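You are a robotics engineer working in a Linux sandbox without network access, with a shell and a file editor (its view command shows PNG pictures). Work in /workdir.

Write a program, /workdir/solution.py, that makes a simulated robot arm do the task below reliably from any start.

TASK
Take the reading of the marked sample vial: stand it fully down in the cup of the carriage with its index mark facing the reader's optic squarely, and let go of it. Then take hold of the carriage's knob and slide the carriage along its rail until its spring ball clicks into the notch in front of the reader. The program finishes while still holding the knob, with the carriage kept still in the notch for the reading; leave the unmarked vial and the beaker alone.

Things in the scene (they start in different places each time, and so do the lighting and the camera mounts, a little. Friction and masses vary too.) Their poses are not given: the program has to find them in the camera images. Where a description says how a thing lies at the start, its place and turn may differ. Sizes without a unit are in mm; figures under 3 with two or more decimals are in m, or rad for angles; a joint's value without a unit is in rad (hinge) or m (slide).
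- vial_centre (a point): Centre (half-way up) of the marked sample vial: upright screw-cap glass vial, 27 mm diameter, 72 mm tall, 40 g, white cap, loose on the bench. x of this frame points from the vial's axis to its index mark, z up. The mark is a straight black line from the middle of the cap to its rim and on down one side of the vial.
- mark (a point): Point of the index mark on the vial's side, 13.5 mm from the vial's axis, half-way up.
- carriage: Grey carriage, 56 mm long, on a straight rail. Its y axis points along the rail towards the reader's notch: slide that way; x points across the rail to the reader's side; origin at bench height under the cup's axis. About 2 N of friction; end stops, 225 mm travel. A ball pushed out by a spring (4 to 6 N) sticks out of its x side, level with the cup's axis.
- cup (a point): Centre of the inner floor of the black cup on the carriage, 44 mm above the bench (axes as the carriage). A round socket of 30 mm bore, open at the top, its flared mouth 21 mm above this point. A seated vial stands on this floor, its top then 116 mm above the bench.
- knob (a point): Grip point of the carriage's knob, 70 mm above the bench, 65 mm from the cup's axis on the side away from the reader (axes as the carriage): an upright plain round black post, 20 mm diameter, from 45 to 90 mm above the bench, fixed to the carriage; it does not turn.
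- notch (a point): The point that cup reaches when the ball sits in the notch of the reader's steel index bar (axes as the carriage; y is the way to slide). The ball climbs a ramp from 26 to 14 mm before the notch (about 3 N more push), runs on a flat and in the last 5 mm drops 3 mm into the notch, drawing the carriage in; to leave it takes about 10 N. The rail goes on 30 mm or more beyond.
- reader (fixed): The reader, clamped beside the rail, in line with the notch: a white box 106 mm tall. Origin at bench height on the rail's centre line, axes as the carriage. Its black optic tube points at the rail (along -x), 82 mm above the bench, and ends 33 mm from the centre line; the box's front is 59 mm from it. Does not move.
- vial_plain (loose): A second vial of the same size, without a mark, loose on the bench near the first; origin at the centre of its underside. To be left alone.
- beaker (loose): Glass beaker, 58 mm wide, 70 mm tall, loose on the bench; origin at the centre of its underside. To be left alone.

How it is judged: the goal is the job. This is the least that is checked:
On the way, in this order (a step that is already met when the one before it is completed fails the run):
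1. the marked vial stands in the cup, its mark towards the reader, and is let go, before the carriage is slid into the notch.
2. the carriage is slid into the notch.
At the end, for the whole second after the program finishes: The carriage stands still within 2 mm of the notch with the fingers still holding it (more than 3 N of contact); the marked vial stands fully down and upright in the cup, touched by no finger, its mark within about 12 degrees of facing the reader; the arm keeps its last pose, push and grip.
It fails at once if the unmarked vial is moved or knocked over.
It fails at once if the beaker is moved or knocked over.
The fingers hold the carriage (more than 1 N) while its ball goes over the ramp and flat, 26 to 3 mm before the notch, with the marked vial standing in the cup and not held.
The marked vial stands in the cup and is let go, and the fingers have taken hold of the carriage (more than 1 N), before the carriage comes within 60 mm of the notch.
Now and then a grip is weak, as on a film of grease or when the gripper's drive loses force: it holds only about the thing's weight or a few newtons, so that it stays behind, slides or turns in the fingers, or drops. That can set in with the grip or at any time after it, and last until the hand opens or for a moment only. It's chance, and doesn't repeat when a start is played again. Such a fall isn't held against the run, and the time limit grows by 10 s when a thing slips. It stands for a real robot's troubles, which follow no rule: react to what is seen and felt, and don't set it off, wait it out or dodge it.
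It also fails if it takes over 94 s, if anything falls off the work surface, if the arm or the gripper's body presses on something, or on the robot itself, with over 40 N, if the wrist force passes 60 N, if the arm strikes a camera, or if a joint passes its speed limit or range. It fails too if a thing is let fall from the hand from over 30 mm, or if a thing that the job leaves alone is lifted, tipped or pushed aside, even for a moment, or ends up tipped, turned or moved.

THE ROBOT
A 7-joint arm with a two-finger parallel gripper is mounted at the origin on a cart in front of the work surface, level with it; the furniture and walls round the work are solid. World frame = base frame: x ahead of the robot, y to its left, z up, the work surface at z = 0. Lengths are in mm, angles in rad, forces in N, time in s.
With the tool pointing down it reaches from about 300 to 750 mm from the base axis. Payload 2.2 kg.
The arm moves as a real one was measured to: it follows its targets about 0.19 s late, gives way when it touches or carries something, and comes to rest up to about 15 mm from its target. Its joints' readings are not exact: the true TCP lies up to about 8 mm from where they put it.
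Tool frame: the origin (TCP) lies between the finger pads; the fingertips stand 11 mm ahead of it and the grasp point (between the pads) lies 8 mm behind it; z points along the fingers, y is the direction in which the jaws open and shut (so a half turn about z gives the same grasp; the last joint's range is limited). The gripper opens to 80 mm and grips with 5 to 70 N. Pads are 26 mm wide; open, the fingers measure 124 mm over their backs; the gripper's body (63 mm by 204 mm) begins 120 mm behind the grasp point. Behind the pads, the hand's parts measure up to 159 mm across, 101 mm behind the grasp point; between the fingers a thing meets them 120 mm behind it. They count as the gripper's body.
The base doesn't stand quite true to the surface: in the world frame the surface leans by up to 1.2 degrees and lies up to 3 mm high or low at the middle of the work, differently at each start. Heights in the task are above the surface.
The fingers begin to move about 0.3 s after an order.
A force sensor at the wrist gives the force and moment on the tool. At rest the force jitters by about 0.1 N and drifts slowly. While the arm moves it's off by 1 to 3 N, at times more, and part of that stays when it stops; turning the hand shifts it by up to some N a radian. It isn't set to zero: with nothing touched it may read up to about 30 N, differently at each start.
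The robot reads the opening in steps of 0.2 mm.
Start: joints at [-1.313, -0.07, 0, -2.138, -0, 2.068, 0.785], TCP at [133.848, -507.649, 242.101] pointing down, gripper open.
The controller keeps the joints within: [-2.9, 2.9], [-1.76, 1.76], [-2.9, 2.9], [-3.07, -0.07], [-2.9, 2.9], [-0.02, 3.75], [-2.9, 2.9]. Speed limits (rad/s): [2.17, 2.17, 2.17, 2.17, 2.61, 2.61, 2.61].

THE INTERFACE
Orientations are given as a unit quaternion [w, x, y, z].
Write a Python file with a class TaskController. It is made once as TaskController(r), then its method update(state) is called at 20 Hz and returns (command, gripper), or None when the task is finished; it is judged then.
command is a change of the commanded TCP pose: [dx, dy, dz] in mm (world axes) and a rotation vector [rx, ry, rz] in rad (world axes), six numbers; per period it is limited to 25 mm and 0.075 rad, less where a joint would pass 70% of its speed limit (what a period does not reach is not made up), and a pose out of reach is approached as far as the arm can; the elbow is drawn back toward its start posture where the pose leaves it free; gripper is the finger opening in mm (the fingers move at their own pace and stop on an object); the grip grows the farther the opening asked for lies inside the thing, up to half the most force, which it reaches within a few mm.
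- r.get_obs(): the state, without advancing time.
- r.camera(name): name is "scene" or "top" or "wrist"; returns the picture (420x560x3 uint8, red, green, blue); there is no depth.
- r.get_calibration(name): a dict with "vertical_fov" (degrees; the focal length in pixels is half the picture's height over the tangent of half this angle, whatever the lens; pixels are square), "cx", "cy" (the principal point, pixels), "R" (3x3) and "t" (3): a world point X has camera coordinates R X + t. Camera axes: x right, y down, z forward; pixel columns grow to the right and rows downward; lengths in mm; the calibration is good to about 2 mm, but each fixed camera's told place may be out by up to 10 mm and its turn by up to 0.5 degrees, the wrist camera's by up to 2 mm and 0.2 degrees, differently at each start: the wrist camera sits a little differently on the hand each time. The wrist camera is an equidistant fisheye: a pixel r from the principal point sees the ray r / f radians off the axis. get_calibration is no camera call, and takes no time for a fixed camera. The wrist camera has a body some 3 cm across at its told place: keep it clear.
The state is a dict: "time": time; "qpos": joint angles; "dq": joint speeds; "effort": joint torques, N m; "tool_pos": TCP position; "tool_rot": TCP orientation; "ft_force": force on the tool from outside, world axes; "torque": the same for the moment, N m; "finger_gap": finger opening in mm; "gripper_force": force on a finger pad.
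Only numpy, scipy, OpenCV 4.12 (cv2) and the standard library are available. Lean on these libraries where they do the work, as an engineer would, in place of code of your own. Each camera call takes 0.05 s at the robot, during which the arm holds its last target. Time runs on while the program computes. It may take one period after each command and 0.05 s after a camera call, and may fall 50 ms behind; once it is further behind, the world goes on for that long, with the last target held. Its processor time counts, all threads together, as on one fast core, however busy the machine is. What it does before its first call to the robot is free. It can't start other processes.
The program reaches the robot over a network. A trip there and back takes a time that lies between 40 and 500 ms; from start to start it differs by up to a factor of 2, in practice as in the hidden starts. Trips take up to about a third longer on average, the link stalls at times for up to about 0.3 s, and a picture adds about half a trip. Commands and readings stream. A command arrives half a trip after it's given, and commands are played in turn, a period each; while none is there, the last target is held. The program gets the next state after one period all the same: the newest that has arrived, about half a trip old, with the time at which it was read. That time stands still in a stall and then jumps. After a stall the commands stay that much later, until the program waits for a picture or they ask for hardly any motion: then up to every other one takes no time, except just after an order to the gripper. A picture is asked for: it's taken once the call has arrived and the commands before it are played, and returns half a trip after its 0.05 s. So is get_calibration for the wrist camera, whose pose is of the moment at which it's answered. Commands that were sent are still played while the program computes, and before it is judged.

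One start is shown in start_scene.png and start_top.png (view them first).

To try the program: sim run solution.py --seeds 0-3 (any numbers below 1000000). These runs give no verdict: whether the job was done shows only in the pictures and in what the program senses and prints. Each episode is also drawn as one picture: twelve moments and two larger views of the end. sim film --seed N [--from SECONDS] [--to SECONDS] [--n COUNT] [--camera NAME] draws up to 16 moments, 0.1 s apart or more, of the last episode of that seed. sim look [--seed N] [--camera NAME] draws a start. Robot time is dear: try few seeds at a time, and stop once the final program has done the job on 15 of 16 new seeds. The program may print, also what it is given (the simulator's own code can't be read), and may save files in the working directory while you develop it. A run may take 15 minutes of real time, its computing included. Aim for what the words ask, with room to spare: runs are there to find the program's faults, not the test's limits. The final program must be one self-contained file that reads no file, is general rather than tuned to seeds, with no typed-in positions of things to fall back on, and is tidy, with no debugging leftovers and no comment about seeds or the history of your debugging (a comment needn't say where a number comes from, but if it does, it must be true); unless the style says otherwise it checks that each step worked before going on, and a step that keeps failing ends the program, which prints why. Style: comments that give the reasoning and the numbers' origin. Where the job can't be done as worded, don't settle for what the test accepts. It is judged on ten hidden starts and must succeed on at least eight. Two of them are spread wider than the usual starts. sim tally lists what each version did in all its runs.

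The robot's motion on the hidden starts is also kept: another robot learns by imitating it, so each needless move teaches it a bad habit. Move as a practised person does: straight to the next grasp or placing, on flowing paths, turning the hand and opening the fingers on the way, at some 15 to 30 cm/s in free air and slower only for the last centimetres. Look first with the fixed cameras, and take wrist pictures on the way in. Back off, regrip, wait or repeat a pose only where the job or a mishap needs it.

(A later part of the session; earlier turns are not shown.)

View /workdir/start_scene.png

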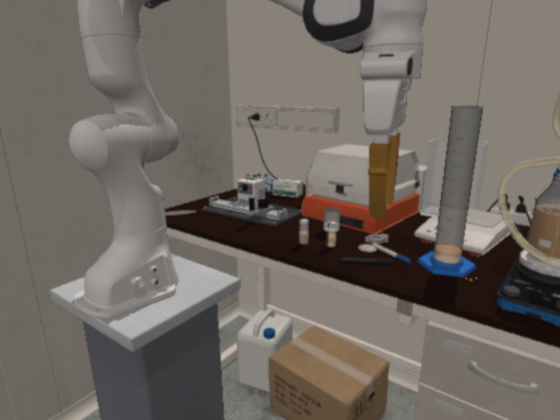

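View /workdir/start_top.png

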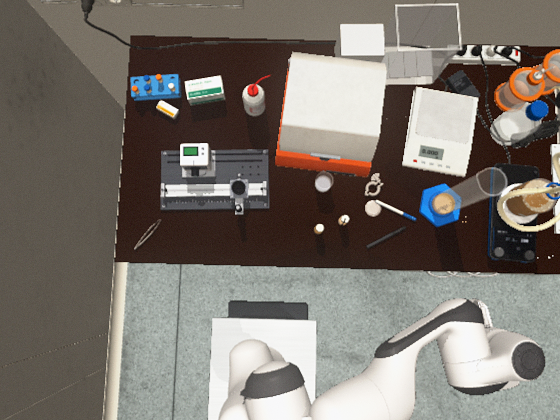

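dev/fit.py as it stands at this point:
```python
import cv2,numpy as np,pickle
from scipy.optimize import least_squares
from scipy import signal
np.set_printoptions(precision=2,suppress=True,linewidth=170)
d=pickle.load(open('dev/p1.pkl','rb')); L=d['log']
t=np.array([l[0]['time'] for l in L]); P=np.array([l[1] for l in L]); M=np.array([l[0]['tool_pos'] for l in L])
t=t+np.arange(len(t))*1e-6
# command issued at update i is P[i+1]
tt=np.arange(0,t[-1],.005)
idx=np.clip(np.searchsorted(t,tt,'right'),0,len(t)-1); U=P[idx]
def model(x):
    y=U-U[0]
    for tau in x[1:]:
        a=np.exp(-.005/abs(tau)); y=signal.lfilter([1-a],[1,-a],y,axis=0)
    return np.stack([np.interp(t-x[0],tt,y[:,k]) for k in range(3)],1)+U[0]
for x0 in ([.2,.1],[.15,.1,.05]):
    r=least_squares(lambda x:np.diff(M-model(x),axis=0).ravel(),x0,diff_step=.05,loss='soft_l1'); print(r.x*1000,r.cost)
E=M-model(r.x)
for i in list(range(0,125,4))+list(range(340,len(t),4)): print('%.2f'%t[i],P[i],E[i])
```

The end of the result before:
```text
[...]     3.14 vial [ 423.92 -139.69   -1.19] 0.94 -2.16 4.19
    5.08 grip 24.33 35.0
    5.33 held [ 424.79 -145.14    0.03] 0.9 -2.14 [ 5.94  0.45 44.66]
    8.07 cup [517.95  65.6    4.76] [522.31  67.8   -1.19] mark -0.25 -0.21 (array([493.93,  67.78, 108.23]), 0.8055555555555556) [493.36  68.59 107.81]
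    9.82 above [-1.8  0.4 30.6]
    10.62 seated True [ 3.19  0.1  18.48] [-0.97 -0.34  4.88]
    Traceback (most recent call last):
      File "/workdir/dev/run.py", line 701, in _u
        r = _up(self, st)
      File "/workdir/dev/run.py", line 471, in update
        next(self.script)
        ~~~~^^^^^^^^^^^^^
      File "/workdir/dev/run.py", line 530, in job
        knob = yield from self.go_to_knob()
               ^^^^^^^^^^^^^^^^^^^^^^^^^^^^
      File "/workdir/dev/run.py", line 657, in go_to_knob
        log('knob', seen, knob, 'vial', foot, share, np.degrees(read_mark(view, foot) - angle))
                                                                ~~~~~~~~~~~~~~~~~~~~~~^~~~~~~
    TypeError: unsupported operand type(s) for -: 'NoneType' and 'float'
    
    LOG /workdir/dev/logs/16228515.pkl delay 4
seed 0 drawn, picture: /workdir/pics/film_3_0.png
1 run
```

```bash
cd /workdir; cat > dev/show.py <<'E'
import sys,pickle,cv2,numpy as np,glob,os
from scipy.spatial.transform import Rotation as Ro
np.set_printoptions(precision=1,suppress=True,linewidth=200,floatmode='fixed')
fn=sys.argv[1]; fn=max(glob.glob('dev/logs/*.pkl'),key=os.path.getmtime) if fn=='last' else f'dev/logs/{fn}.pkl'
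L=pickle.load(open(fn,'rb'))
ims=[p['im'][...,::-1].copy() for p in L['pics']]
for i,p in zip(ims,L['pics']): cv2.putText(i,'%.1f'%p['st']['time'],(5,20),0,.6,(0,255,0),2)
while len(ims)%3: ims.append(0*ims[0])
cv2.imwrite('dev/m.png',np.vstack([np.hstack(ims[i:i+3]) for i in range(0,len(ims),3)]))
if len(sys.argv)>2:
    a,b,k=float(sys.argv[2]),float(sys.argv[3]),int(sys.argv[4])
    for st,w,s,o,g in L['log'][::k]:
        if a<=st['time']<=b:
            e=(Ro.from_quat(st['tool_rot'],scalar_first=True)*Ro.from_euler('x',np.pi).inv()).as_euler('ZYX',degrees=True)
            print('%.2f'%st['time'],'wish',w[:3],'err',st['tool_pos']-w[:3],'off',o[:3],'ang',e,'F',st['ft_force'],'%.0f %.1f %.1f'%(g,st['finger_gap'],st['gripper_force']))
E
python3 dev/show.py last 2.3 11.5 2
```

View /workdir/dev/m.png

```text
2.35 wish [ 387.6 -189.6  132.1] err [-53.1 -68.1  22.0] off [ 0.1 -0.1 -0.6] ang [-100.9   -0.8   -0.2] F [  7.3   9.1 -17.2] 52 52.0 0.0
2.45 wish [ 402.0 -171.4  125.9] err [-54.5 -67.2  23.9] off [ 0.1 -0.1 -0.6] ang [-103.0   -1.1   -0.0] F [  6.9   9.8 -16.9] 52 52.0 0.0
2.54 wish [ 413.8 -156.6  120.8] err [-54.1 -64.8  24.9] off [ 0.1 -0.1 -0.6] ang [-104.9   -1.4    0.2] F [  5.2   8.4 -16.0] 52 52.0 0.0
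2.65 wish [ 421.3 -147.3  117.5] err [-46.9 -53.9  22.4] off [ 0.1 -0.1 -0.5] ang [-107.2   -1.5    0.4] F [  8.2   8.4 -15.9] 52 52.0 0.0
2.75 wish [ 424.4 -143.4  116.2] err [-37.6 -38.7  16.9] off [ 0.1 -0.0 -0.5] ang [-109.3   -1.4    0.6] F [  8.8  10.0 -17.9] 52 52.0 0.0
2.85 wish [ 424.8 -142.8  116.0] err [-27.3 -21.0  10.0] off [ 0.1 -0.0 -0.5] ang [-111.2   -1.1    0.7] F [  8.5   7.9 -15.9] 52 52.0 0.0
3.18 wish [ 424.8 -142.8  115.6] err [-8.6  5.3  0.1] off [-1.8  1.8 -0.8] ang [-114.3    0.3    0.3] F [  8.1   8.2 -16.7] 52 52.0 0.0
3.29 wish [ 424.8 -142.7  112.9] err [-7.6  4.2  2.3] off [-3.0  2.7 -1.0] ang [-114.5    0.5    0.2] F [  8.0   8.0 -16.4] 52 52.0 0.0
3.39 wish [ 424.7 -142.4  106.4] err [-7.3  2.9  8.6] off [-3.9  3.0 -1.2] ang [-114.7    0.6    0.2] F [  7.6   7.9 -16.2] 52 52.0 0.0
3.49 wish [ 424.6 -141.9   96.2] err [-6.2  1.7 19.0] off [-4.5  3.2 -1.2] ang [-114.9    0.7    0.2] F [  7.8   8.4 -16.3] 52 52.0 0.0
3.59 wish [ 424.4 -141.4   83.6] err [-5.1  0.5 31.3] off [-5.2  3.4 -1.2] ang [-115.1    0.7    0.2] F [  7.6   8.3 -15.9] 52 52.0 0.0
3.68 wish [ 424.3 -140.8   70.7] err [-4.0 -0.6 42.0] off [-5.8  3.5 -1.1] ang [-115.1    0.5    0.2] F [  7.7   8.0 -15.7] 52 52.0 0.0
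3.79 wish [ 424.1 -140.3   59.1] err [-2.2 -1.4 47.6] off [-6.2  3.5 -1.1] ang [-115.1    0.3    0.3] F [  7.9   7.6 -15.5] 52 52.0 0.0
3.88 wish [ 424.0 -139.9   50.6] err [-0.4 -1.9 48.1] off [-6.0  3.4 -1.1] ang [-115.1    0.2    0.3] F [  8.6   8.0 -16.0] 52 52.0 0.0
3.98 wish [ 423.9 -139.7   46.2] err [ 1.4 -2.2 41.2] off [-5.5  3.2 -1.1] ang [-115.1    0.1    0.3] F [  7.3   8.3 -15.3] 52 52.0 0.0
4.09 wish [ 423.9 -139.7   44.9] err [ 2.3 -2.1 28.6] off [-5.0  2.9 -1.0] ang [-115.1    0.1    0.1] F [  8.3   7.5 -16.1] 52 52.0 0.0
4.19 wish [ 423.9 -139.7   44.8] err [ 2.4 -1.5 16.7] off [-4.6  2.8 -1.0] ang [-115.1    0.2   -0.2] F [  8.8   7.1 -16.5] 52 52.0 0.0
4.28 wish [ 423.9 -139.7   44.8] err [ 2.0 -0.7  8.0] off [-4.3  2.8 -0.9] ang [-115.1    0.3   -0.4] F [  8.1   8.0 -16.9] 10 52.0 0.0
4.38 wish [ 423.9 -139.7   44.8] err [1.5 0.1 2.2] off [-4.2  2.9 -1.1] ang [-115.1    0.4   -0.6] F [  7.1   8.5 -17.1] 10 52.0 0.0
4.48 wish [ 423.9 -139.7   44.8] err [1.5 0.5 0.0] off [-4.0  3.1 -1.5] ang [-115.1    0.4   -0.7] F [  7.9   8.2 -16.9] 10 52.0 0.0
4.59 wish [ 423.9 -139.7   44.8] err [ 2.1  0.6 -0.1] off [-3.5  3.2 -1.6] ang [-115.1    0.4   -0.6] F [  8.2   8.1 -16.6] 10 52.0 0.0
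4.68 wish [ 423.9 -139.7   44.8] err [2.7 0.6 0.0] off [-3.0  3.3 -1.5] ang [-115.0    0.3   -0.4] F [  7.7   7.7 -16.1] 10 51.7 0.0
4.78 wish [ 423.9 -139.7   44.8] err [3.2 0.5 0.1] off [-2.4  3.4 -1.4] ang [-115.0    0.3   -0.3] F [  7.8   8.0 -16.5] 10 44.4 0.0
4.88 wish [ 423.9 -139.7   44.8] err [3.4 0.3 0.1] off [-2.1  3.4 -1.4] ang [-115.0    0.2   -0.3] F [  7.9   8.0 -16.2] 10 34.7 0.0
4.98 wish [ 423.9 -139.7   44.8] err [ 3.4  0.0 -0.1] off [-2.1  3.4 -1.4] ang [-115.0    0.2   -0.2] F [  7.9   8.4 -15.5] 10 24.8 14.9
5.08 wish [ 423.9 -139.7   44.9] err [ 3.6 -0.1 -0.2] off [-2.1  3.4 -1.4] ang [-115.0    0.1   -0.2] F [  7.6   8.4 -14.4] 10 24.3 35.0
5.42 wish [ 423.9 -139.7   47.5] err [ 3.9 -0.3 -2.8] off [-2.1  3.4 -1.4] ang [-114.9    0.0   -0.1] F [  7.3   8.5 -12.9] 10 24.3 35.0
5.53 wish [ 423.9 -139.7   56.3] err [  3.9  -0.4 -11.6] off [-2.1  3.4 -1.4] ang [-114.9    0.0   -0.1] F [  7.3   8.4 -12.8] 10 24.3 35.0
5.63 wish [ 423.9 -139.7   72.3] err [  3.9  -0.4 -27.6] off [-2.1  3.4 -1.4] ang [-114.9    0.0   -0.1] F [  7.5   8.7 -13.4] 10 24.3 35.0
5.72 wish [ 423.9 -139.7   93.5] err [  3.9  -0.4 -48.7] off [-2.1  3.4 -1.4] ang [-114.9    0.0   -0.1] F [  8.0   8.1 -16.2] 10 24.3 35.0
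5.83 wish [ 424.1 -139.3  115.8] err [  4.3  -1.4 -69.9] off [-0.6  3.1 -1.4] ang [-114.9   -0.0    0.1] F [  7.9   7.8 -17.5] 10 24.3 35.0
5.93 wish [ 425.0 -136.4  134.9] err [  4.2  -5.9 -82.9] off [ 0.6  2.5 -1.4] ang [-114.9   -0.3    0.4] F [  9.1   8.4 -17.2] 10 24.3 35.0
6.03 wish [ 427.2 -129.7  147.3] err [  1.0 -14.6 -82.3] off [ 1.2  2.1 -1.4] ang [-115.0   -0.8    0.3] F [  8.1   8.1 -17.8] 10 24.3 35.0
6.12 wish [ 430.6 -118.9  152.7] err [ -2.6 -26.9 -69.4] off [ 1.5  1.9 -1.5] ang [-115.1   -1.2    0.3] F [  7.6   8.4 -17.3] 10 24.3 35.0
6.22 wish [ 434.8 -105.8  153.5] err [ -6.4 -39.7 -47.0] off [ 1.7  1.9 -1.5] ang [-114.6   -1.5    0.5] F [  6.9   6.0 -16.0] 10 24.3 35.0
6.33 wish [439.2 -92.2 153.5] err [ -9.9 -49.3 -26.0] off [ 1.8  1.8 -1.6] ang [-112.4   -1.6    0.7] F [  6.4   6.6 -14.1] 10 24.3 35.0
6.43 wish [443.5 -78.7 153.5] err [-12.7 -53.5 -10.8] off [ 1.9  1.8 -1.7] ang [-107.9   -1.5    0.9] F [  6.3   7.8 -16.3] 10 24.3 35.0
6.53 wish [447.9 -65.1 153.5] err [-14.7 -54.6  -4.6] off [ 1.9  1.8 -1.8] ang [-102.1   -1.3    0.9] F [  5.2   7.2 -15.7] 10 24.3 35.0
6.62 wish [452.3 -51.6 153.5] err [-16.5 -55.1  -3.7] off [ 1.9  1.8 -2.1] ang [-96.0  -1.2   0.8] F [  6.5   9.0 -16.6] 10 24.3 35.0
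6.73 wish [456.6 -38.0 153.5] err [-18.5 -53.2  -3.9] off [ 1.9  1.8 -2.9] ang [-88.5  -1.0   0.5] F [  5.6   8.7 -16.6] 10 24.3 35.0
6.83 wish [461.0 -24.4 153.5] err [-20.7 -54.0  -3.5] off [ 1.8  1.8 -3.6] ang [-82.0  -0.9   0.3] F [  6.6   8.9 -16.7] 10 24.3 35.0
6.93 wish [465.3 -10.9 153.5] err [-21.6 -53.0  -2.2] off [ 1.7  1.8 -3.8] ang [-74.3  -0.8   0.1] F [  4.6  10.0 -15.7] 10 24.3 35.0
7.03 wish [469.7   2.7 153.5] err [-22.0 -53.3  -1.0] off [ 1.5  1.8 -3.7] ang [-67.2  -0.7  -0.1] F [  5.1   8.6 -16.2] 10 24.3 35.0
7.12 wish [474.1  16.2 153.5] err [-22.4 -54.7   0.0] off [ 1.4  1.8 -3.5] ang [-60.7  -0.6  -0.2] F [  2.9  10.5 -15.3] 10 24.3 35.0
7.22 wish [478.4  29.8 153.5] err [-22.3 -54.9   0.8] off [ 1.3  1.8 -3.2] ang [-53.6  -0.4  -0.2] F [  3.3  10.2 -16.9] 10 24.3 35.0
7.33 wish [482.8  43.3 153.5] err [-22.1 -55.0   1.2] off [ 1.2  1.8 -3.0] ang [-46.4  -0.2  -0.3] F [  3.7  10.2 -16.7] 10 24.3 35.0
7.42 wish [486.7  55.5 153.5] err [-21.6 -53.7   1.2] off [ 1.1  1.7 -2.8] ang [-39.4  -0.0  -0.2] F [  0.7  10.3 -16.1] 10 24.3 35.0
7.53 wish [489.5  64.4 153.5] err [-19.5 -47.8   1.0] off [ 1.0  1.7 -2.6] ang [-31.7   0.2  -0.2] F [  1.5   9.9 -17.0] 10 24.3 35.0
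7.62 wish [491.0  69.1 153.5] err [-16.9 -40.0   0.8] off [ 0.8  1.7 -2.5] ang [-25.2   0.3  -0.0] F [  0.1   8.8 -17.9] 10 24.3 35.0
7.72 wish [491.5  70.4 153.5] err [-13.0 -27.9   0.6] off [ 0.6  1.7 -2.5] ang [-18.5   0.4   0.1] F [ -0.5   9.5 -17.6] 10 24.3 35.0
7.83 wish [491.5  70.5 153.4] err [ -9.1 -16.0   0.3] off [-0.1  1.9 -2.7] ang [-12.9   0.5   0.3] F [  0.7   9.4 -17.4] 10 24.3 35.0
8.17 wish [492.2  70.3 152.4] err [-3.7 -0.5 -0.2] off [-0.8  1.9 -3.0] ang [-5.8  0.5  0.6] F [ -0.5   7.5 -16.6] 10 24.3 35.0
8.27 wish [494.4  69.9 149.0] err [-5.7 -0.0  3.1] off [-1.1  1.8 -3.3] ang [-5.5  0.5  0.6] F [ -0.2   7.6 -16.7] 10 24.3 35.0
8.38 wish [498.3  69.2 143.2] err [-9.4  0.7  9.0] off [-1.3  1.6 -3.4] ang [-5.4  0.5  0.6] F [ -0.4   7.2 -16.8] 10 24.3 35.0
8.47 wish [502.9  68.3 136.2] err [-13.7   1.6  16.2] off [-1.4  1.5 -3.4] ang [-5.3  0.5  0.6] F [ -0.7   7.3 -16.5] 10 24.3 35.0
8.57 wish [507.4  67.4 129.5] err [-17.6   2.6  22.3] off [-1.5  1.6 -3.4] ang [-5.1  0.6  0.6] F [ -0.2   7.4 -16.7] 10 24.3 35.0
8.67 wish [510.5  66.8 124.8] err [-20.2   3.2  24.7] off [-1.6  1.7 -3.3] ang [-4.9  0.8  0.6] F [ -0.5   6.9 -16.7] 10 24.3 35.0
8.78 wish [511.9  66.5 122.7] err [-19.7   2.6  22.0] off [-1.7  1.8 -3.3] ang [-4.8  1.1  0.5] F [  0.8   7.4 -16.4] 10 24.3 35.0
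8.87 wish [512.1  66.5 122.4] err [-16.7   1.6  16.7] off [-2.1  1.7 -3.2] ang [-4.7  1.1  0.4] F [ -1.0   7.5 -17.3] 10 24.3 35.0
8.97 wish [512.1  66.5 122.4] err [-12.5   0.5   9.5] off [-2.8  1.6 -3.0] ang [-4.5  1.1  0.3] F [ -0.5   6.5 -16.0] 10 24.3 35.0
9.07 wish [512.1  66.5 122.4] err [-9.7 -0.0  4.4] off [-4.0  1.5 -2.8] ang [-4.5  1.1  0.2] F [ -0.8   6.9 -17.0] 10 24.3 35.0
9.17 wish [512.1  66.5 122.4] err [-7.6 -0.2  1.1] off [-4.9  1.4 -3.0] ang [-4.4  1.0  0.2] F [ -0.1   7.2 -17.2] 10 24.3 35.0
9.28 wish [512.1  66.5 122.4] err [-6.2  0.1 -0.0] off [-5.7  1.5 -3.3] ang [-4.3  0.9  0.2] F [ -0.3   7.4 -16.5] 10 24.3 35.0
9.38 wish [512.1  66.5 122.4] err [-5.0  0.5  0.4] off [-6.2  1.7 -3.2] ang [-4.2  0.7  0.1] F [ -0.4   7.4 -16.5] 10 24.3 35.0
9.47 wish [512.1  66.5 122.4] err [-3.9  0.8  0.9] off [-6.7  1.8 -2.9] ang [-4.1  0.6  0.1] F [ -0.4   7.2 -16.5] 10 24.3 35.0
9.57 wish [512.1  66.5 122.4] err [-3.0  0.8  1.4] off [-7.1  2.0 -2.5] ang [-4.0  0.4  0.1] F [ -0.2   7.3 -16.9] 10 24.3 35.0
9.68 wish [512.1  66.5 122.4] err [-2.3  0.7  1.6] off [-7.3  2.1 -2.2] ang [-4.0  0.3  0.1] F [ -0.3   7.0 -16.5] 10 24.3 35.0
9.77 wish [512.1  66.5 122.4] err [-1.9  0.5  1.6] off [-7.6  2.1 -2.0] ang [-4.0  0.2  0.1] F [ -0.5   7.4 -16.7] 10 24.3 35.0
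9.88 wish [512.1  66.5 121.9] err [-1.5  0.2  2.0] off [-7.8  2.1 -2.0] ang [-4.0  0.1  0.1] F [ -0.5   7.4 -16.7] 10 24.3 35.0
9.97 wish [512.1  66.5 119.1] err [-1.2 -0.0  4.6] off [-7.9  2.1 -2.0] ang [-4.0  0.1  0.0] F [ -0.7   7.3 -16.7] 10 24.3 35.0
10.07 wish [512.1  66.5 114.7] err [-1.0 -0.1  8.6] off [-8.1  2.0 -2.0] ang [-4.0  0.1  0.0] F [ -0.5   7.3 -16.8] 10 24.3 35.0
10.18 wish [512.1  66.5 110.3] err [-0.8 -0.1 12.6] off [-8.2  2.0 -2.0] ang [-4.0  0.1  0.0] F [ -0.4   7.5 -16.5] 10 24.3 35.0
10.28 wish [512.1  66.5 105.9] err [-0.3 -0.0 15.9] off [-8.2  2.0 -2.0] ang [-4.0  0.0  0.0] F [ -0.9   7.0 -16.4] 10 24.3 35.0
10.37 wish [512.1  66.5 101.5] err [ 0.3  0.0 18.3] off [-8.0  2.1 -2.0] ang [-4.0 -0.0  0.0] F [ -0.4   6.8 -16.8] 10 24.3 35.0
10.47 wish [512.1  66.5  97.1] err [ 1.2  0.1 18.7] off [-7.7  2.1 -2.0] ang [-4.0 -0.1  0.0] F [  0.0   7.5 -16.3] 10 24.3 35.0
10.57 wish [512.1  66.5  92.8] err [ 1.8  0.2 19.0] off [-7.7  2.1 -2.0] ang [-3.9 -0.0  0.0] F [-4.4  6.0 -3.0] 10 24.3 35.0
10.68 wish [512.1  66.5  92.8] err [ 3.5  0.0 19.0] off [-7.7  2.1 -2.0] ang [-3.9 -0.3  0.1] F [-1.6  7.0 -9.8] 52 24.3 35.0
10.77 wish [512.1  66.5  92.8] err [ 4.5  0.1 18.9] off [-7.7  2.1 -2.0] ang [-3.9 -0.5  0.1] F [-2.6  6.9 -7.9] 52 24.3 35.0
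10.88 wish [512.1  66.5  92.8] err [ 5.7  0.2 18.8] off [-7.7  2.1 -2.0] ang [-3.9 -0.7  0.1] F [-2.6  6.9 -6.4] 52 24.3 35.0
10.97 wish [512.1  66.5  92.8] err [ 6.2  0.2 18.8] off [-7.7  2.1 -2.0] ang [-3.9 -0.8  0.1] F [-2.5  7.0 -6.7] 52 24.3 35.0
11.07 wish [512.1  66.5  92.8] err [ 6.2  0.2 18.8] off [-7.7  2.1 -2.0] ang [-3.9 -0.8  0.1] F [-1.8  7.5 -8.9] 52 24.8 14.9
11.18 wish [512.1  66.5  92.8] err [ 5.8  0.3 15.4] off [-7.7  2.1 -2.0] ang [-3.9 -0.6  0.1] F [ -1.5   7.7 -16.3] 52 32.8 0.0
11.27 wish [512.1  66.5  93.9] err [4.8 0.3 8.0] off [-5.9  2.2  1.5] ang [-3.9 -0.2  0.1] F [ -0.8   7.2 -16.1] 52 41.7 0.0
11.37 wish [512.1  66.5 100.9] err [ 4.1  0.2 -4.4] off [-5.2  2.2  1.8] ang [-3.9  0.1  0.0] F [ -0.6   7.1 -16.9] 52 50.1 0.0
11.47 wish [512.1  66.5 114.4] err [  3.8   0.1 -20.5] off [-4.8  2.2  1.7] ang [-3.9  0.2  0.0] F [ -0.4   7.2 -17.0] 52 51.8 0.0
```

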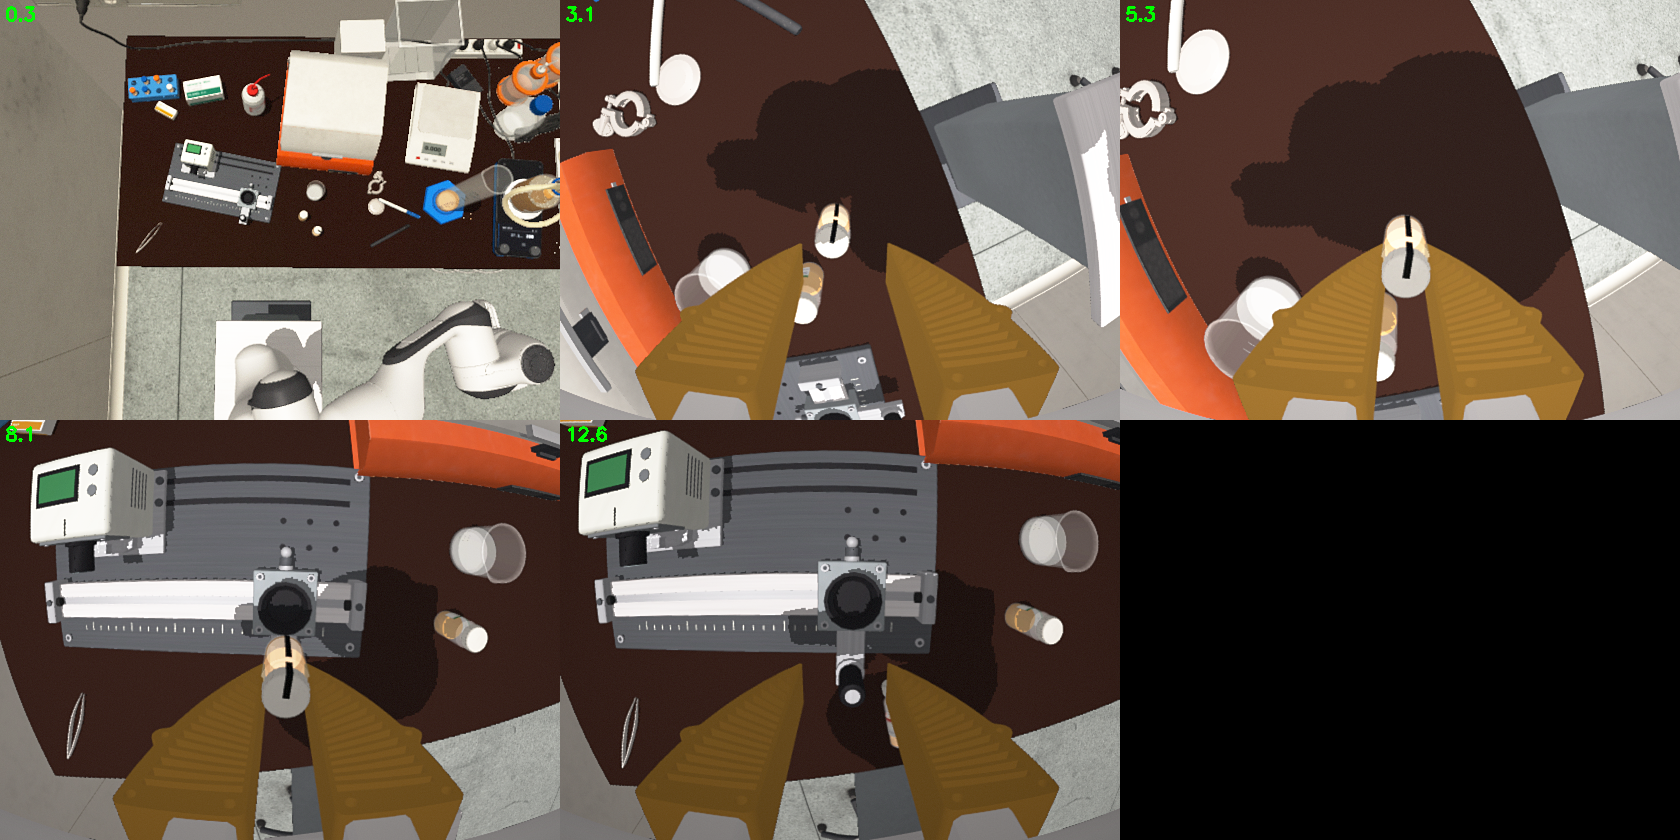

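```bash
cd /workdir; cat > dev/kin.py <<'E'
import numpy as np,pickle,cv2
from scipy.spatial.transform import Rotation as Ro
from scipy import signal
np.set_printoptions(precision=2,suppress=True,linewidth=200)
DH=[(0,333,0),(0,0,-1),(0,316,1),(82.5,0,1),(-82.5,384,-1),(0,0,1),(88,0,1)]
def fk(q,L=107+0):
    T=np.eye(4); ax=[];og=[]
    for (a,d,al),t in zip(DH,q):
        al*=np.pi/2; ca,sa,c,s=np.cos(al),np.sin(al),np.cos(t),np.sin(t)
        T=T@np.array([[c,-s,0,a],[s*ca,c*ca,-sa,-sa*d],[s*sa,c*sa,ca,ca*d],[0,0,0,1]]); ax.append(T[:3,2]); og.append(T[:3,3])
    return T,np.array(ax),np.array(og)
def jac(q,p):
    T,ax,og=fk(q); return np.vstack([np.cross(ax,p-og).T,ax.T])
DOWN=Ro.from_euler('x',np.pi)
def load(fn):
    d=pickle.load(open(fn,'rb')); L=d['log']
    t=np.array([l[0]['time'] for l in L])+np.arange(len(L))*1e-6
    if len(L[0])==4:
        U=np.array([np.r_[l[1],l[2],0,0] for l in L]); U=np.vstack([U[1:],U[-1:]])
    else: U=np.array([l[2] for l in L])
    return t,U,[l[0] for l in L]
def delayed(t,U,x):
    tt=np.arange(0,t[-1],.005); y=U[np.clip(np.searchsorted(t,tt,'right')-1,0,len(t)-1)]-U[0]
    for tau in x[1:]:
        a=np.exp(-.005/abs(tau)); y=signal.lfilter([1-a],[1,-a],y,axis=0)
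    return np.stack([np.interp(t-x[0],tt,y[:,k]) for k in range(6)],1)+U[0]
def plot(rows,t,fn,h=170,w=1600):
    o=[]
    for name,ys in rows:
        im=np.full((h,w,3),255,'u1'); cols=[(0,0,200),(200,0,0),(0,140,0),(0,0,0)]
        for k in range(int(t[0]),int(t[-1])+1): x=int((k-t[0])/(t[-1]-t[0])*(w-1)); cv2.line(im,(x,0),(x,h),(230,230,230)); cv2.putText(im,str(k),(x,h-3),0,.3,(0,0,0))
        cv2.line(im,(0,h//2),(w,h//2),(180,180,180)); cv2.line(im,(0,0),(w,0),(0,0,0))
        for y,c in zip(ys,cols):
            cv2.polylines(im,[np.int32(np.stack([(t-t[0])/(t[-1]-t[0])*(w-1),h/2-np.clip(y,-1,1)*h/2],1))],False,c,1,cv2.LINE_AA)
        cv2.putText(im,name,(3,14),0,.5,(0,0,0)); o.append(im)
    cv2.imwrite(fn,np.vstack(o))
if __name__=='__main__':
    t,U,S=load('dev/p1.pkl')
    for s in S[::200]: T=fk(s['qpos'])[0]; print(np.linalg.inv(T)@np.r_[s['tool_pos'],1])
    D=delayed(t,U,[.246,.066,.066]); E=[]
    for s,u in zip(S,D):
        e=np.r_[s['tool_pos']-u[:3],(Ro.from_quat(s['tool_rot'],scalar_first=True)*(Ro.from_euler('ZYX',u[3:])*DOWN).inv()).as_rotvec()]
        J=jac(s['qpos'],s['tool_pos']); k=[0,1,3,4,5,6]; z=np.zeros(7); z[k]=np.linalg.solve(J[:,k],e); E.append(z)
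    E=np.array(E); dq=np.array([s['dq'] for s in S]); q=np.array([s['qpos'] for s in S]); ef=np.array([s['effort'] for s in S])
    plot([(f'j{j+1} red err/0.03 blue dq/0.3 green effort/5',[E[:,j]/.03,dq[:,j]/.3,(ef[:,j]-np.median(ef[:,j]))/5]) for j in range(7)],t,'dev/m.png',220)
E
python3 dev/kin.py
```

View /workdir/dev/m.png

```text
[ -0.   -0.  301.3   1. ]
[ -0.   -0.  301.3   1. ]
[  0.   -0.  301.3   1. ]
[ -0.   -0.  301.3   1. ]
```

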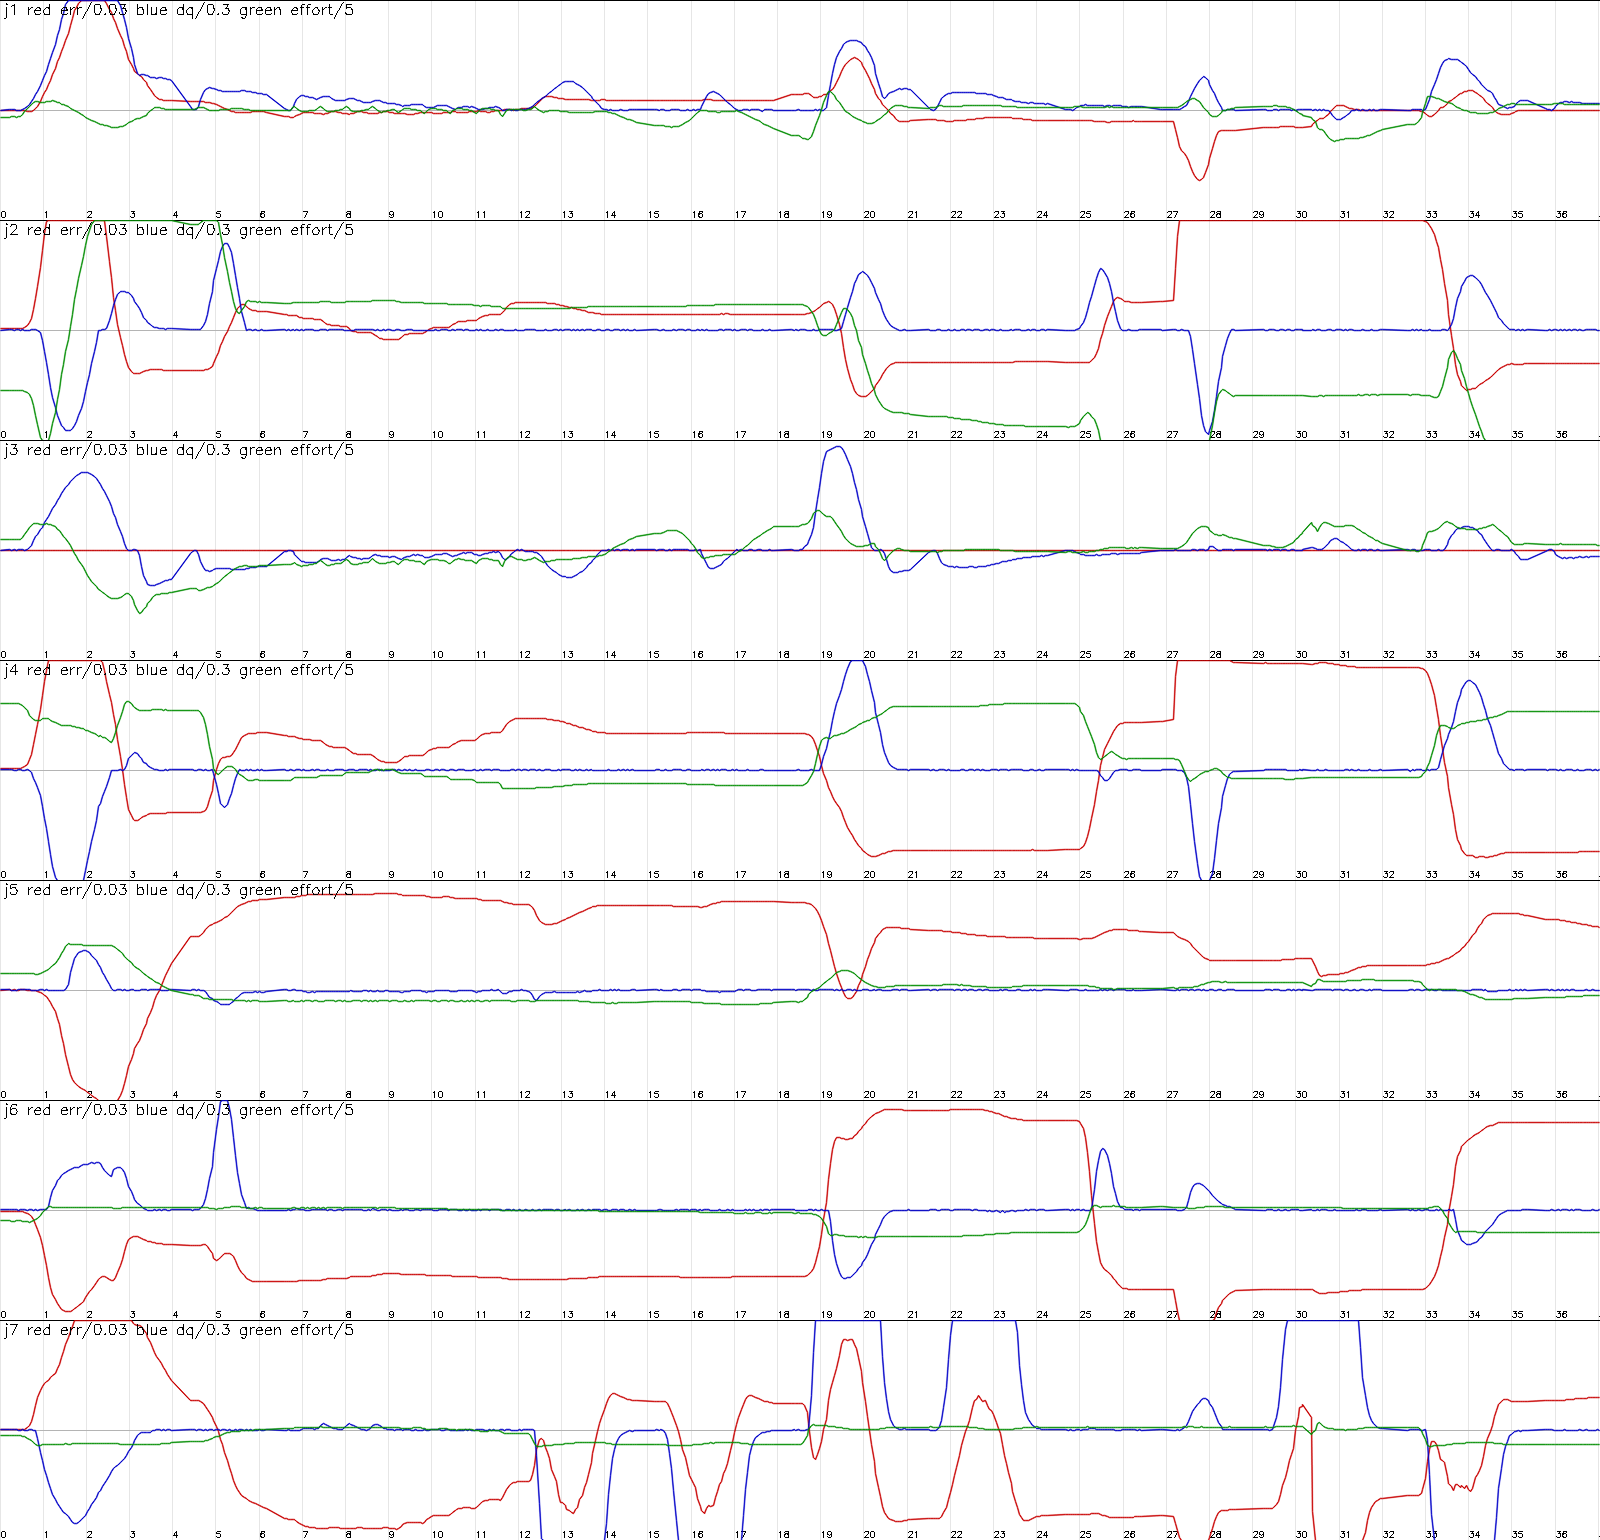

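```bash
cd /workdir; cat > dev/id.py <<'E'
import sys; sys.path.insert(0,'dev')
from kin import *
from scipy.optimize import least_squares
def prep(fn,dl):
    t,U,S=load(fn); D=delayed(t,U,[dl,.02]); out=[]
    for s,u in zip(S,D):
        e=np.r_[(u[:3]-s['tool_pos'])/1000,((Ro.from_euler('ZYX',u[3:])*DOWN)*Ro.from_quat(s['tool_rot'],scalar_first=True).inv()).as_rotvec()]
        T,ax,og=fk(s['qpos']); J=jac(s['qpos'],s['tool_pos']); J[:3]/=1000
        Jf=jac(s['qpos'],(T@[0,0,107,1])[:3]); Jf[:3]/=1000
        eq=np.linalg.pinv(J)@e
        # gravity regressors: point masses at frame origins and offsets
        G=[]
        TT=np.eye(4)
        for i,((a,d,al),th) in enumerate(zip(DH,s['qpos'])):
            al=al*np.pi/2; ca,sa,c,sn=np.cos(al),np.sin(al),np.cos(th),np.sin(th)
            TT=TT@np.array([[c,-sn,0,a],[sn*ca,c*ca,-sa,-sa*d],[sn*sa,c*sa,ca,ca*d],[0,0,0,1]])
            for off in ([0,0,0],[100,0,0],[0,100,0],[0,0,100]):
                p=(TT@np.r_[off,1])[:3]; g=np.cross(ax,p-og)[:,2]/1000*9.81; g[i+1:]=0; G.append(g)
        out.append((eq,J,Jf,np.array(G).T,s['dq'],s['effort']))
    return t,[np.array(x) for x in zip(*out)]
if __name__=='__main__':
  for dl in (.15,.2,.25):
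    t,(eq,J,Jf,G,dq,ef)=prep('dev/p1.pkl',dl); ok=(t<27)|(t>29); 
    for name,JJ in (('tcp',J),('flange',Jf)):
        cols=[G]
        for v in (eq,-dq):
            w=np.einsum('nij,nj->ni',JJ,v)
            cols.append(np.stack([np.einsum('nij,ni->nj',JJ[:,:3],w[:,:3]),np.einsum('nij,ni->nj',JJ[:,3:],w[:,3:])],-1)); cols.append(v[:,:,None]*np.eye(7))
        A=np.concatenate(cols,-1); js=[1,3,5]; A2=A[ok][:,js].reshape(-1,A.shape[-1]); b=ef[ok][:,js].ravel()
        x=np.linalg.lstsq(A2,b,rcond=1e-7)[0]; print(dl,name,np.std(A2@x-b),x[28:37],x[37:])
  t,(eq,J,Jf,G,dq,ef)=prep('dev/p1.pkl',.2)
  Kq=np.array([40,30,50,25,35,25,10.]); Kx=np.array([750,750,750,15,15,15.]); Dq=np.array([4,6,5,5,3,2,1.]); Dx=np.array([37,37,37,2,2,2.])
  tau=np.einsum('nij,i,nik,nk->nj',Jf,Kx,Jf,eq)+Kq*eq-np.einsum('nij,i,nik,nk->nj',Jf,Dx,Jf,dq)-Dq*dq
  plot([(f'j{j+1} red tau/3 blue dq/0.3',[tau[:,j]/3,dq[:,j]/.3]) for j in range(7)],t,'dev/m.png',220)
E
python3 dev/id.py
```

View /workdir/dev/m.png

```text
0.15 tcp 0.15350415171990914 [172.82 -14.61   0.    44.82   0.    35.48   0.    25.01   0.  ] [14.73  1.46  0.    9.94  0.   10.96  0.    2.58  0.  ]
0.15 flange 0.11740100048037544 [283.87 -15.05   0.    32.97   0.    28.09   0.    24.02   0.  ] [29.01  1.52  0.    9.25  0.    9.1   0.    2.79  0.  ]
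0.2 tcp 0.1259643700933576 [227.17  17.8    0.    48.5    0.    34.75   0.    26.29   0.  ] [16.48  1.39  0.    8.87  0.    8.76  0.    1.94  0.  ]
0.2 flange 0.05800513177904361 [391.33  18.59   0.    32.77   0.    23.38   0.    26.     0.  ] [34.74  1.36  0.    8.24  0.    6.4   0.    2.33  0.  ]
0.25 tcp 0.14724492519012755 [257.99  64.66   0.    49.52   0.    34.44   0.    25.58   0.  ] [9.95 1.61 0.   6.94 0.   6.53 0.   0.77 0.  ]
0.25 flange 0.0839191066411037 [469.93  66.74   0.    31.21   0.    19.72   0.    26.06   0.  ] [26.32  1.37  0.    6.92  0.    4.15  0.    1.29  0.  ]
```

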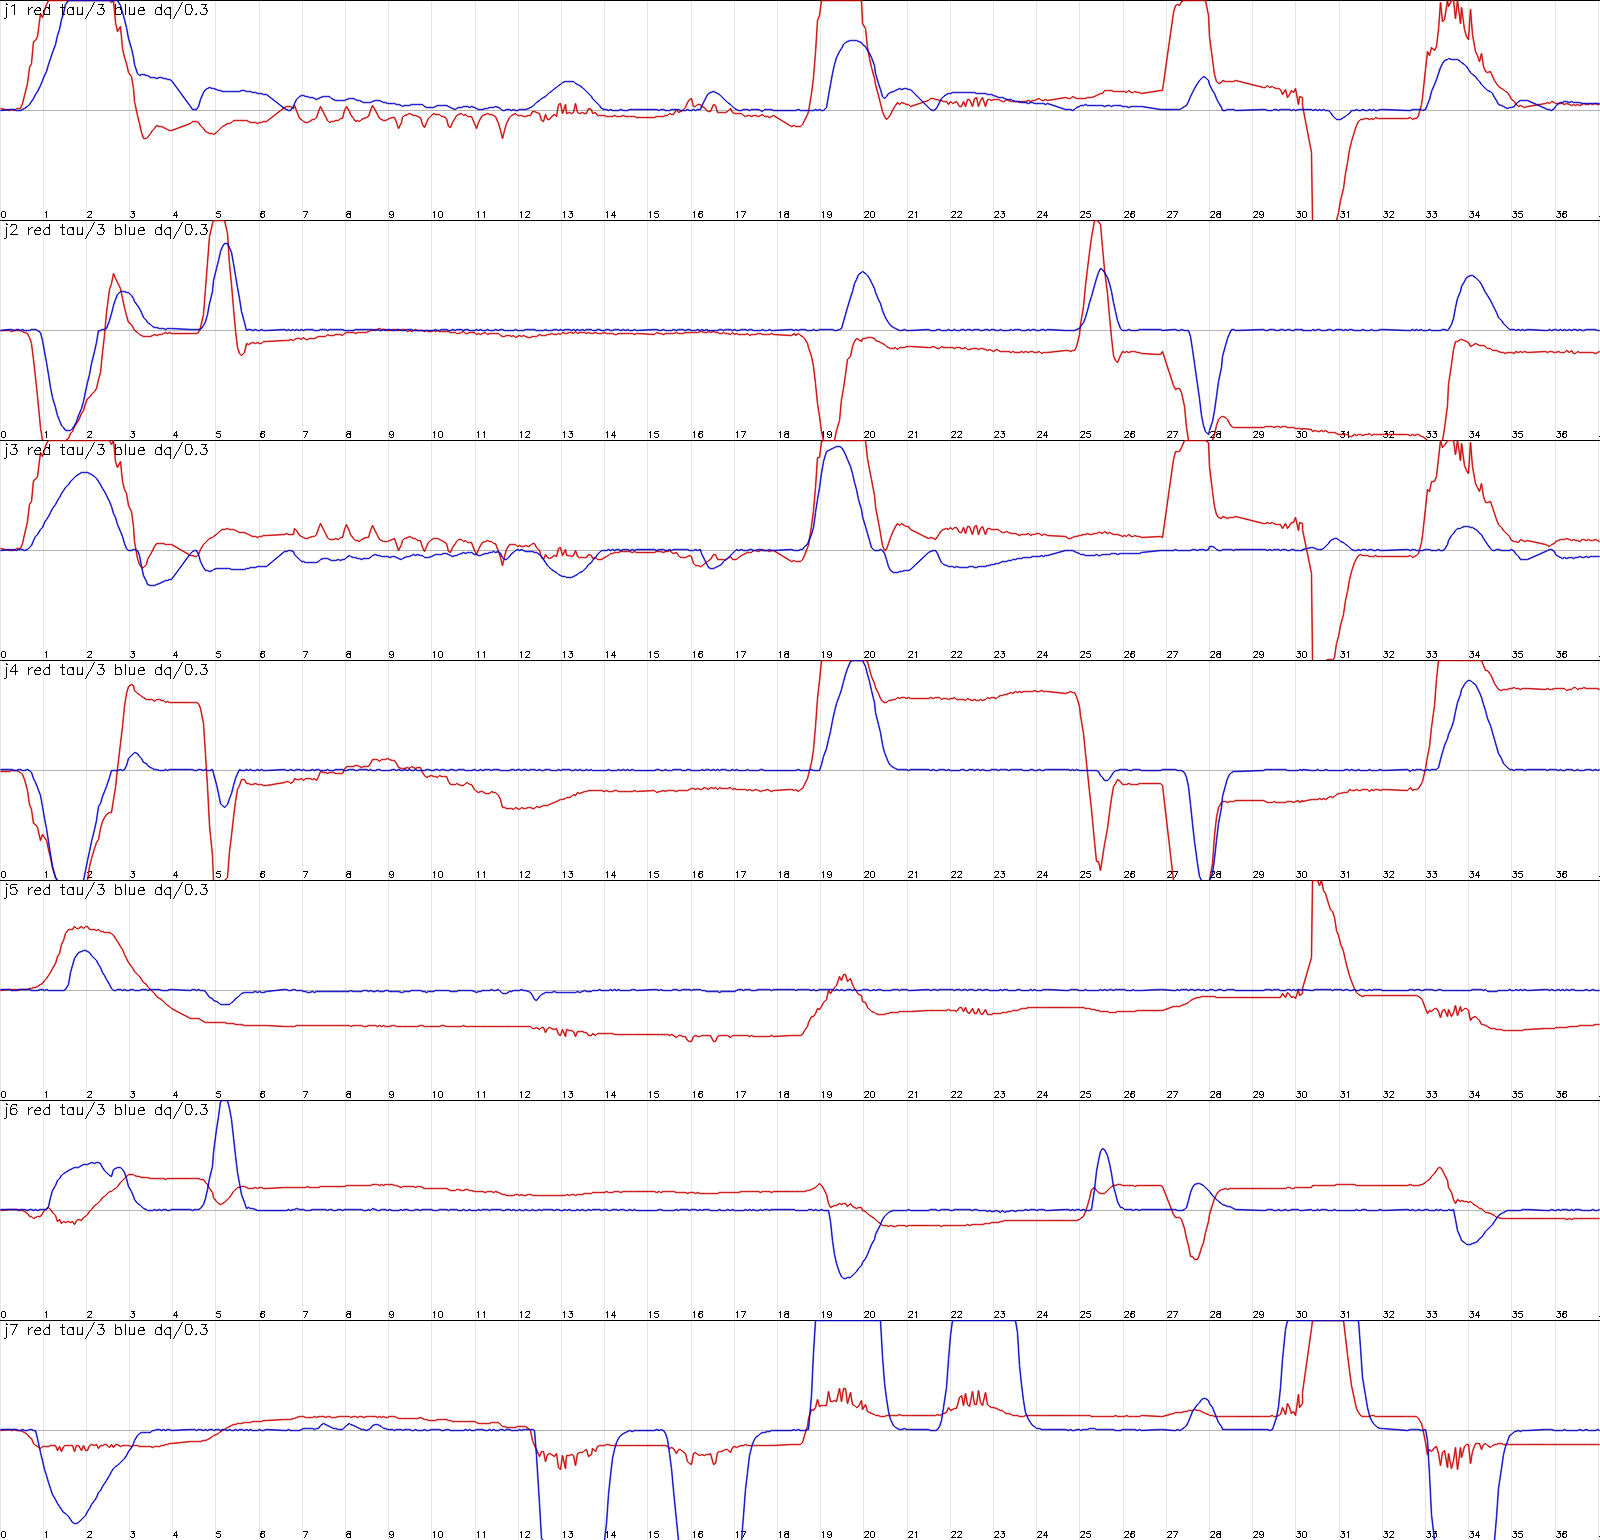

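```bash
cd /workdir; cat > dev/armsim.py <<'E'
import sys; sys.path.insert(0,'dev')
from kin import *
Q0=np.array([-1.313,-0.07,0,-2.138,0,2.068,0.785])
KQ=np.array([40,30,50,25,35,25,10.]); KX=np.array([400,400,400,15,15,15.]); DX=np.array([37,37,37,2,2,2.])
MASS=[4.97,.65,3.23,3.59,1.23,1.67,1.7]; COM=np.array([[4,2,-48],[-3,-29,3],[28,39,-67],[-53,104,27],[-12,41,-38],[60,-14,-11],[5,0,130.]]); INE=[.02,.015,.025,.025,.02,.004,.006]
def kin(q):
    T=np.eye(4); ax=[];og=[];cm=[]
    for i,((a,d,al),t) in enumerate(zip(DH,q)):
        al*=np.pi/2; ca,sa,c,s=np.cos(al),np.sin(al),np.cos(t),np.sin(t)
        T=T@np.array([[c,-s,0,a],[s*ca,c*ca,-sa,-sa*d],[s*sa,c*sa,ca,ca*d],[0,0,0,1]]); ax.append(T[:3,2]); og.append(T[:3,3]); cm.append(T[:3,:3]@COM[i]+T[:3,3])
    ax=np.array(ax);og=np.array(og); M=np.eye(7)*.1
    for i in range(7):
        Jv=np.cross(ax[:i+1],cm[i]-og[:i+1])/1000; M[:i+1,:i+1]+=MASS[i]*Jv@Jv.T+INE[i]*ax[:i+1]@ax[:i+1].T
    p=T[:3,3]+301.3*T[:3,2]; f=T[:3,3]+107*T[:3,2]
    return p,T[:3,:3]@Ro.from_euler('z',-np.pi/4).as_matrix(),np.vstack([np.cross(ax,p-og).T/1000,ax.T]),np.vstack([np.cross(ax,f-og).T/1000,ax.T]),M
if __name__=='__main__':
    import glob
    for fn,dl in [('dev/p1.pkl',.205)]+[(f,None) for f in sorted(glob.glob('dev/logs/*.pkl'))[-int(sys.argv[1]):]]:
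        t,U,S=load(fn); dq=np.array([s['dq'] for s in S]); tt=np.arange(0,t[-1],.05); dqi=np.stack([np.interp(tt,t,dq[:,k]) for k in range(7)],1)
        ddq=signal.savgol_filter(dqi,5,2,deriv=1,delta=.05,axis=0); ddq=np.stack([np.interp(t,tt,ddq[:,k]) for k in range(7)],1)
        KN=[kin(s['qpos']) for s in S]; best=None
        for d in np.arange(.12,.36,.02):
            D=delayed(t,U,[d,.02]); tau=[]
            for s,u,a,(p,R,J,Jf,M) in zip(S,D,ddq,KN):
                e=np.r_[(u[:3]-p)/1000,Ro.from_matrix((Ro.from_euler('ZYX',u[3:])*DOWN).as_matrix()@R.T).as_rotvec()]; eq=np.linalg.pinv(J)@e
                tau.append(Jf.T@(KX*(Jf@eq))+KQ*eq-Jf.T@(DX*(Jf@s['dq']))-M@a)
            tau=np.array(tau); o=[]; c=0
            ok=((t<27)|(t>29))&(t>2.4)&(np.array([s['gripper_force'] for s in S])<1)|((t>6)&(t<9.5))
            for j in (1,3,5,6):
                m=ok&(abs(dq[:,j])>.015); A=np.stack([np.sign(dq[m,j]),dq[m,j],np.ones(m.sum())],1); x=np.linalg.lstsq(A,tau[m,j],rcond=None)[0]; r=np.std(A@x-tau[m,j]); o.append(np.r_[x,r]); c+=r*(j<6)
            if best is None or c<best[0]: best=(c,d,np.array(o))
        print(fn,'%.2f'%best[1],*best[2])
E
python3 dev/armsim.py 1
```

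```text
dev/p1.pkl 0.20 [-0.02  7.54 -0.02  0.09] [1.04 5.19 0.29 0.14] [0.58 2.47 0.06 0.08] [0.59 1.48 0.34 1.29]
dev/logs/16228515.pkl 0.22 [ 0.95  7.36 -1.19  0.26] [1.09 4.72 0.28 0.29] [0.6  2.22 0.23 0.1 ] [0.38 0.94 0.   0.09]
```

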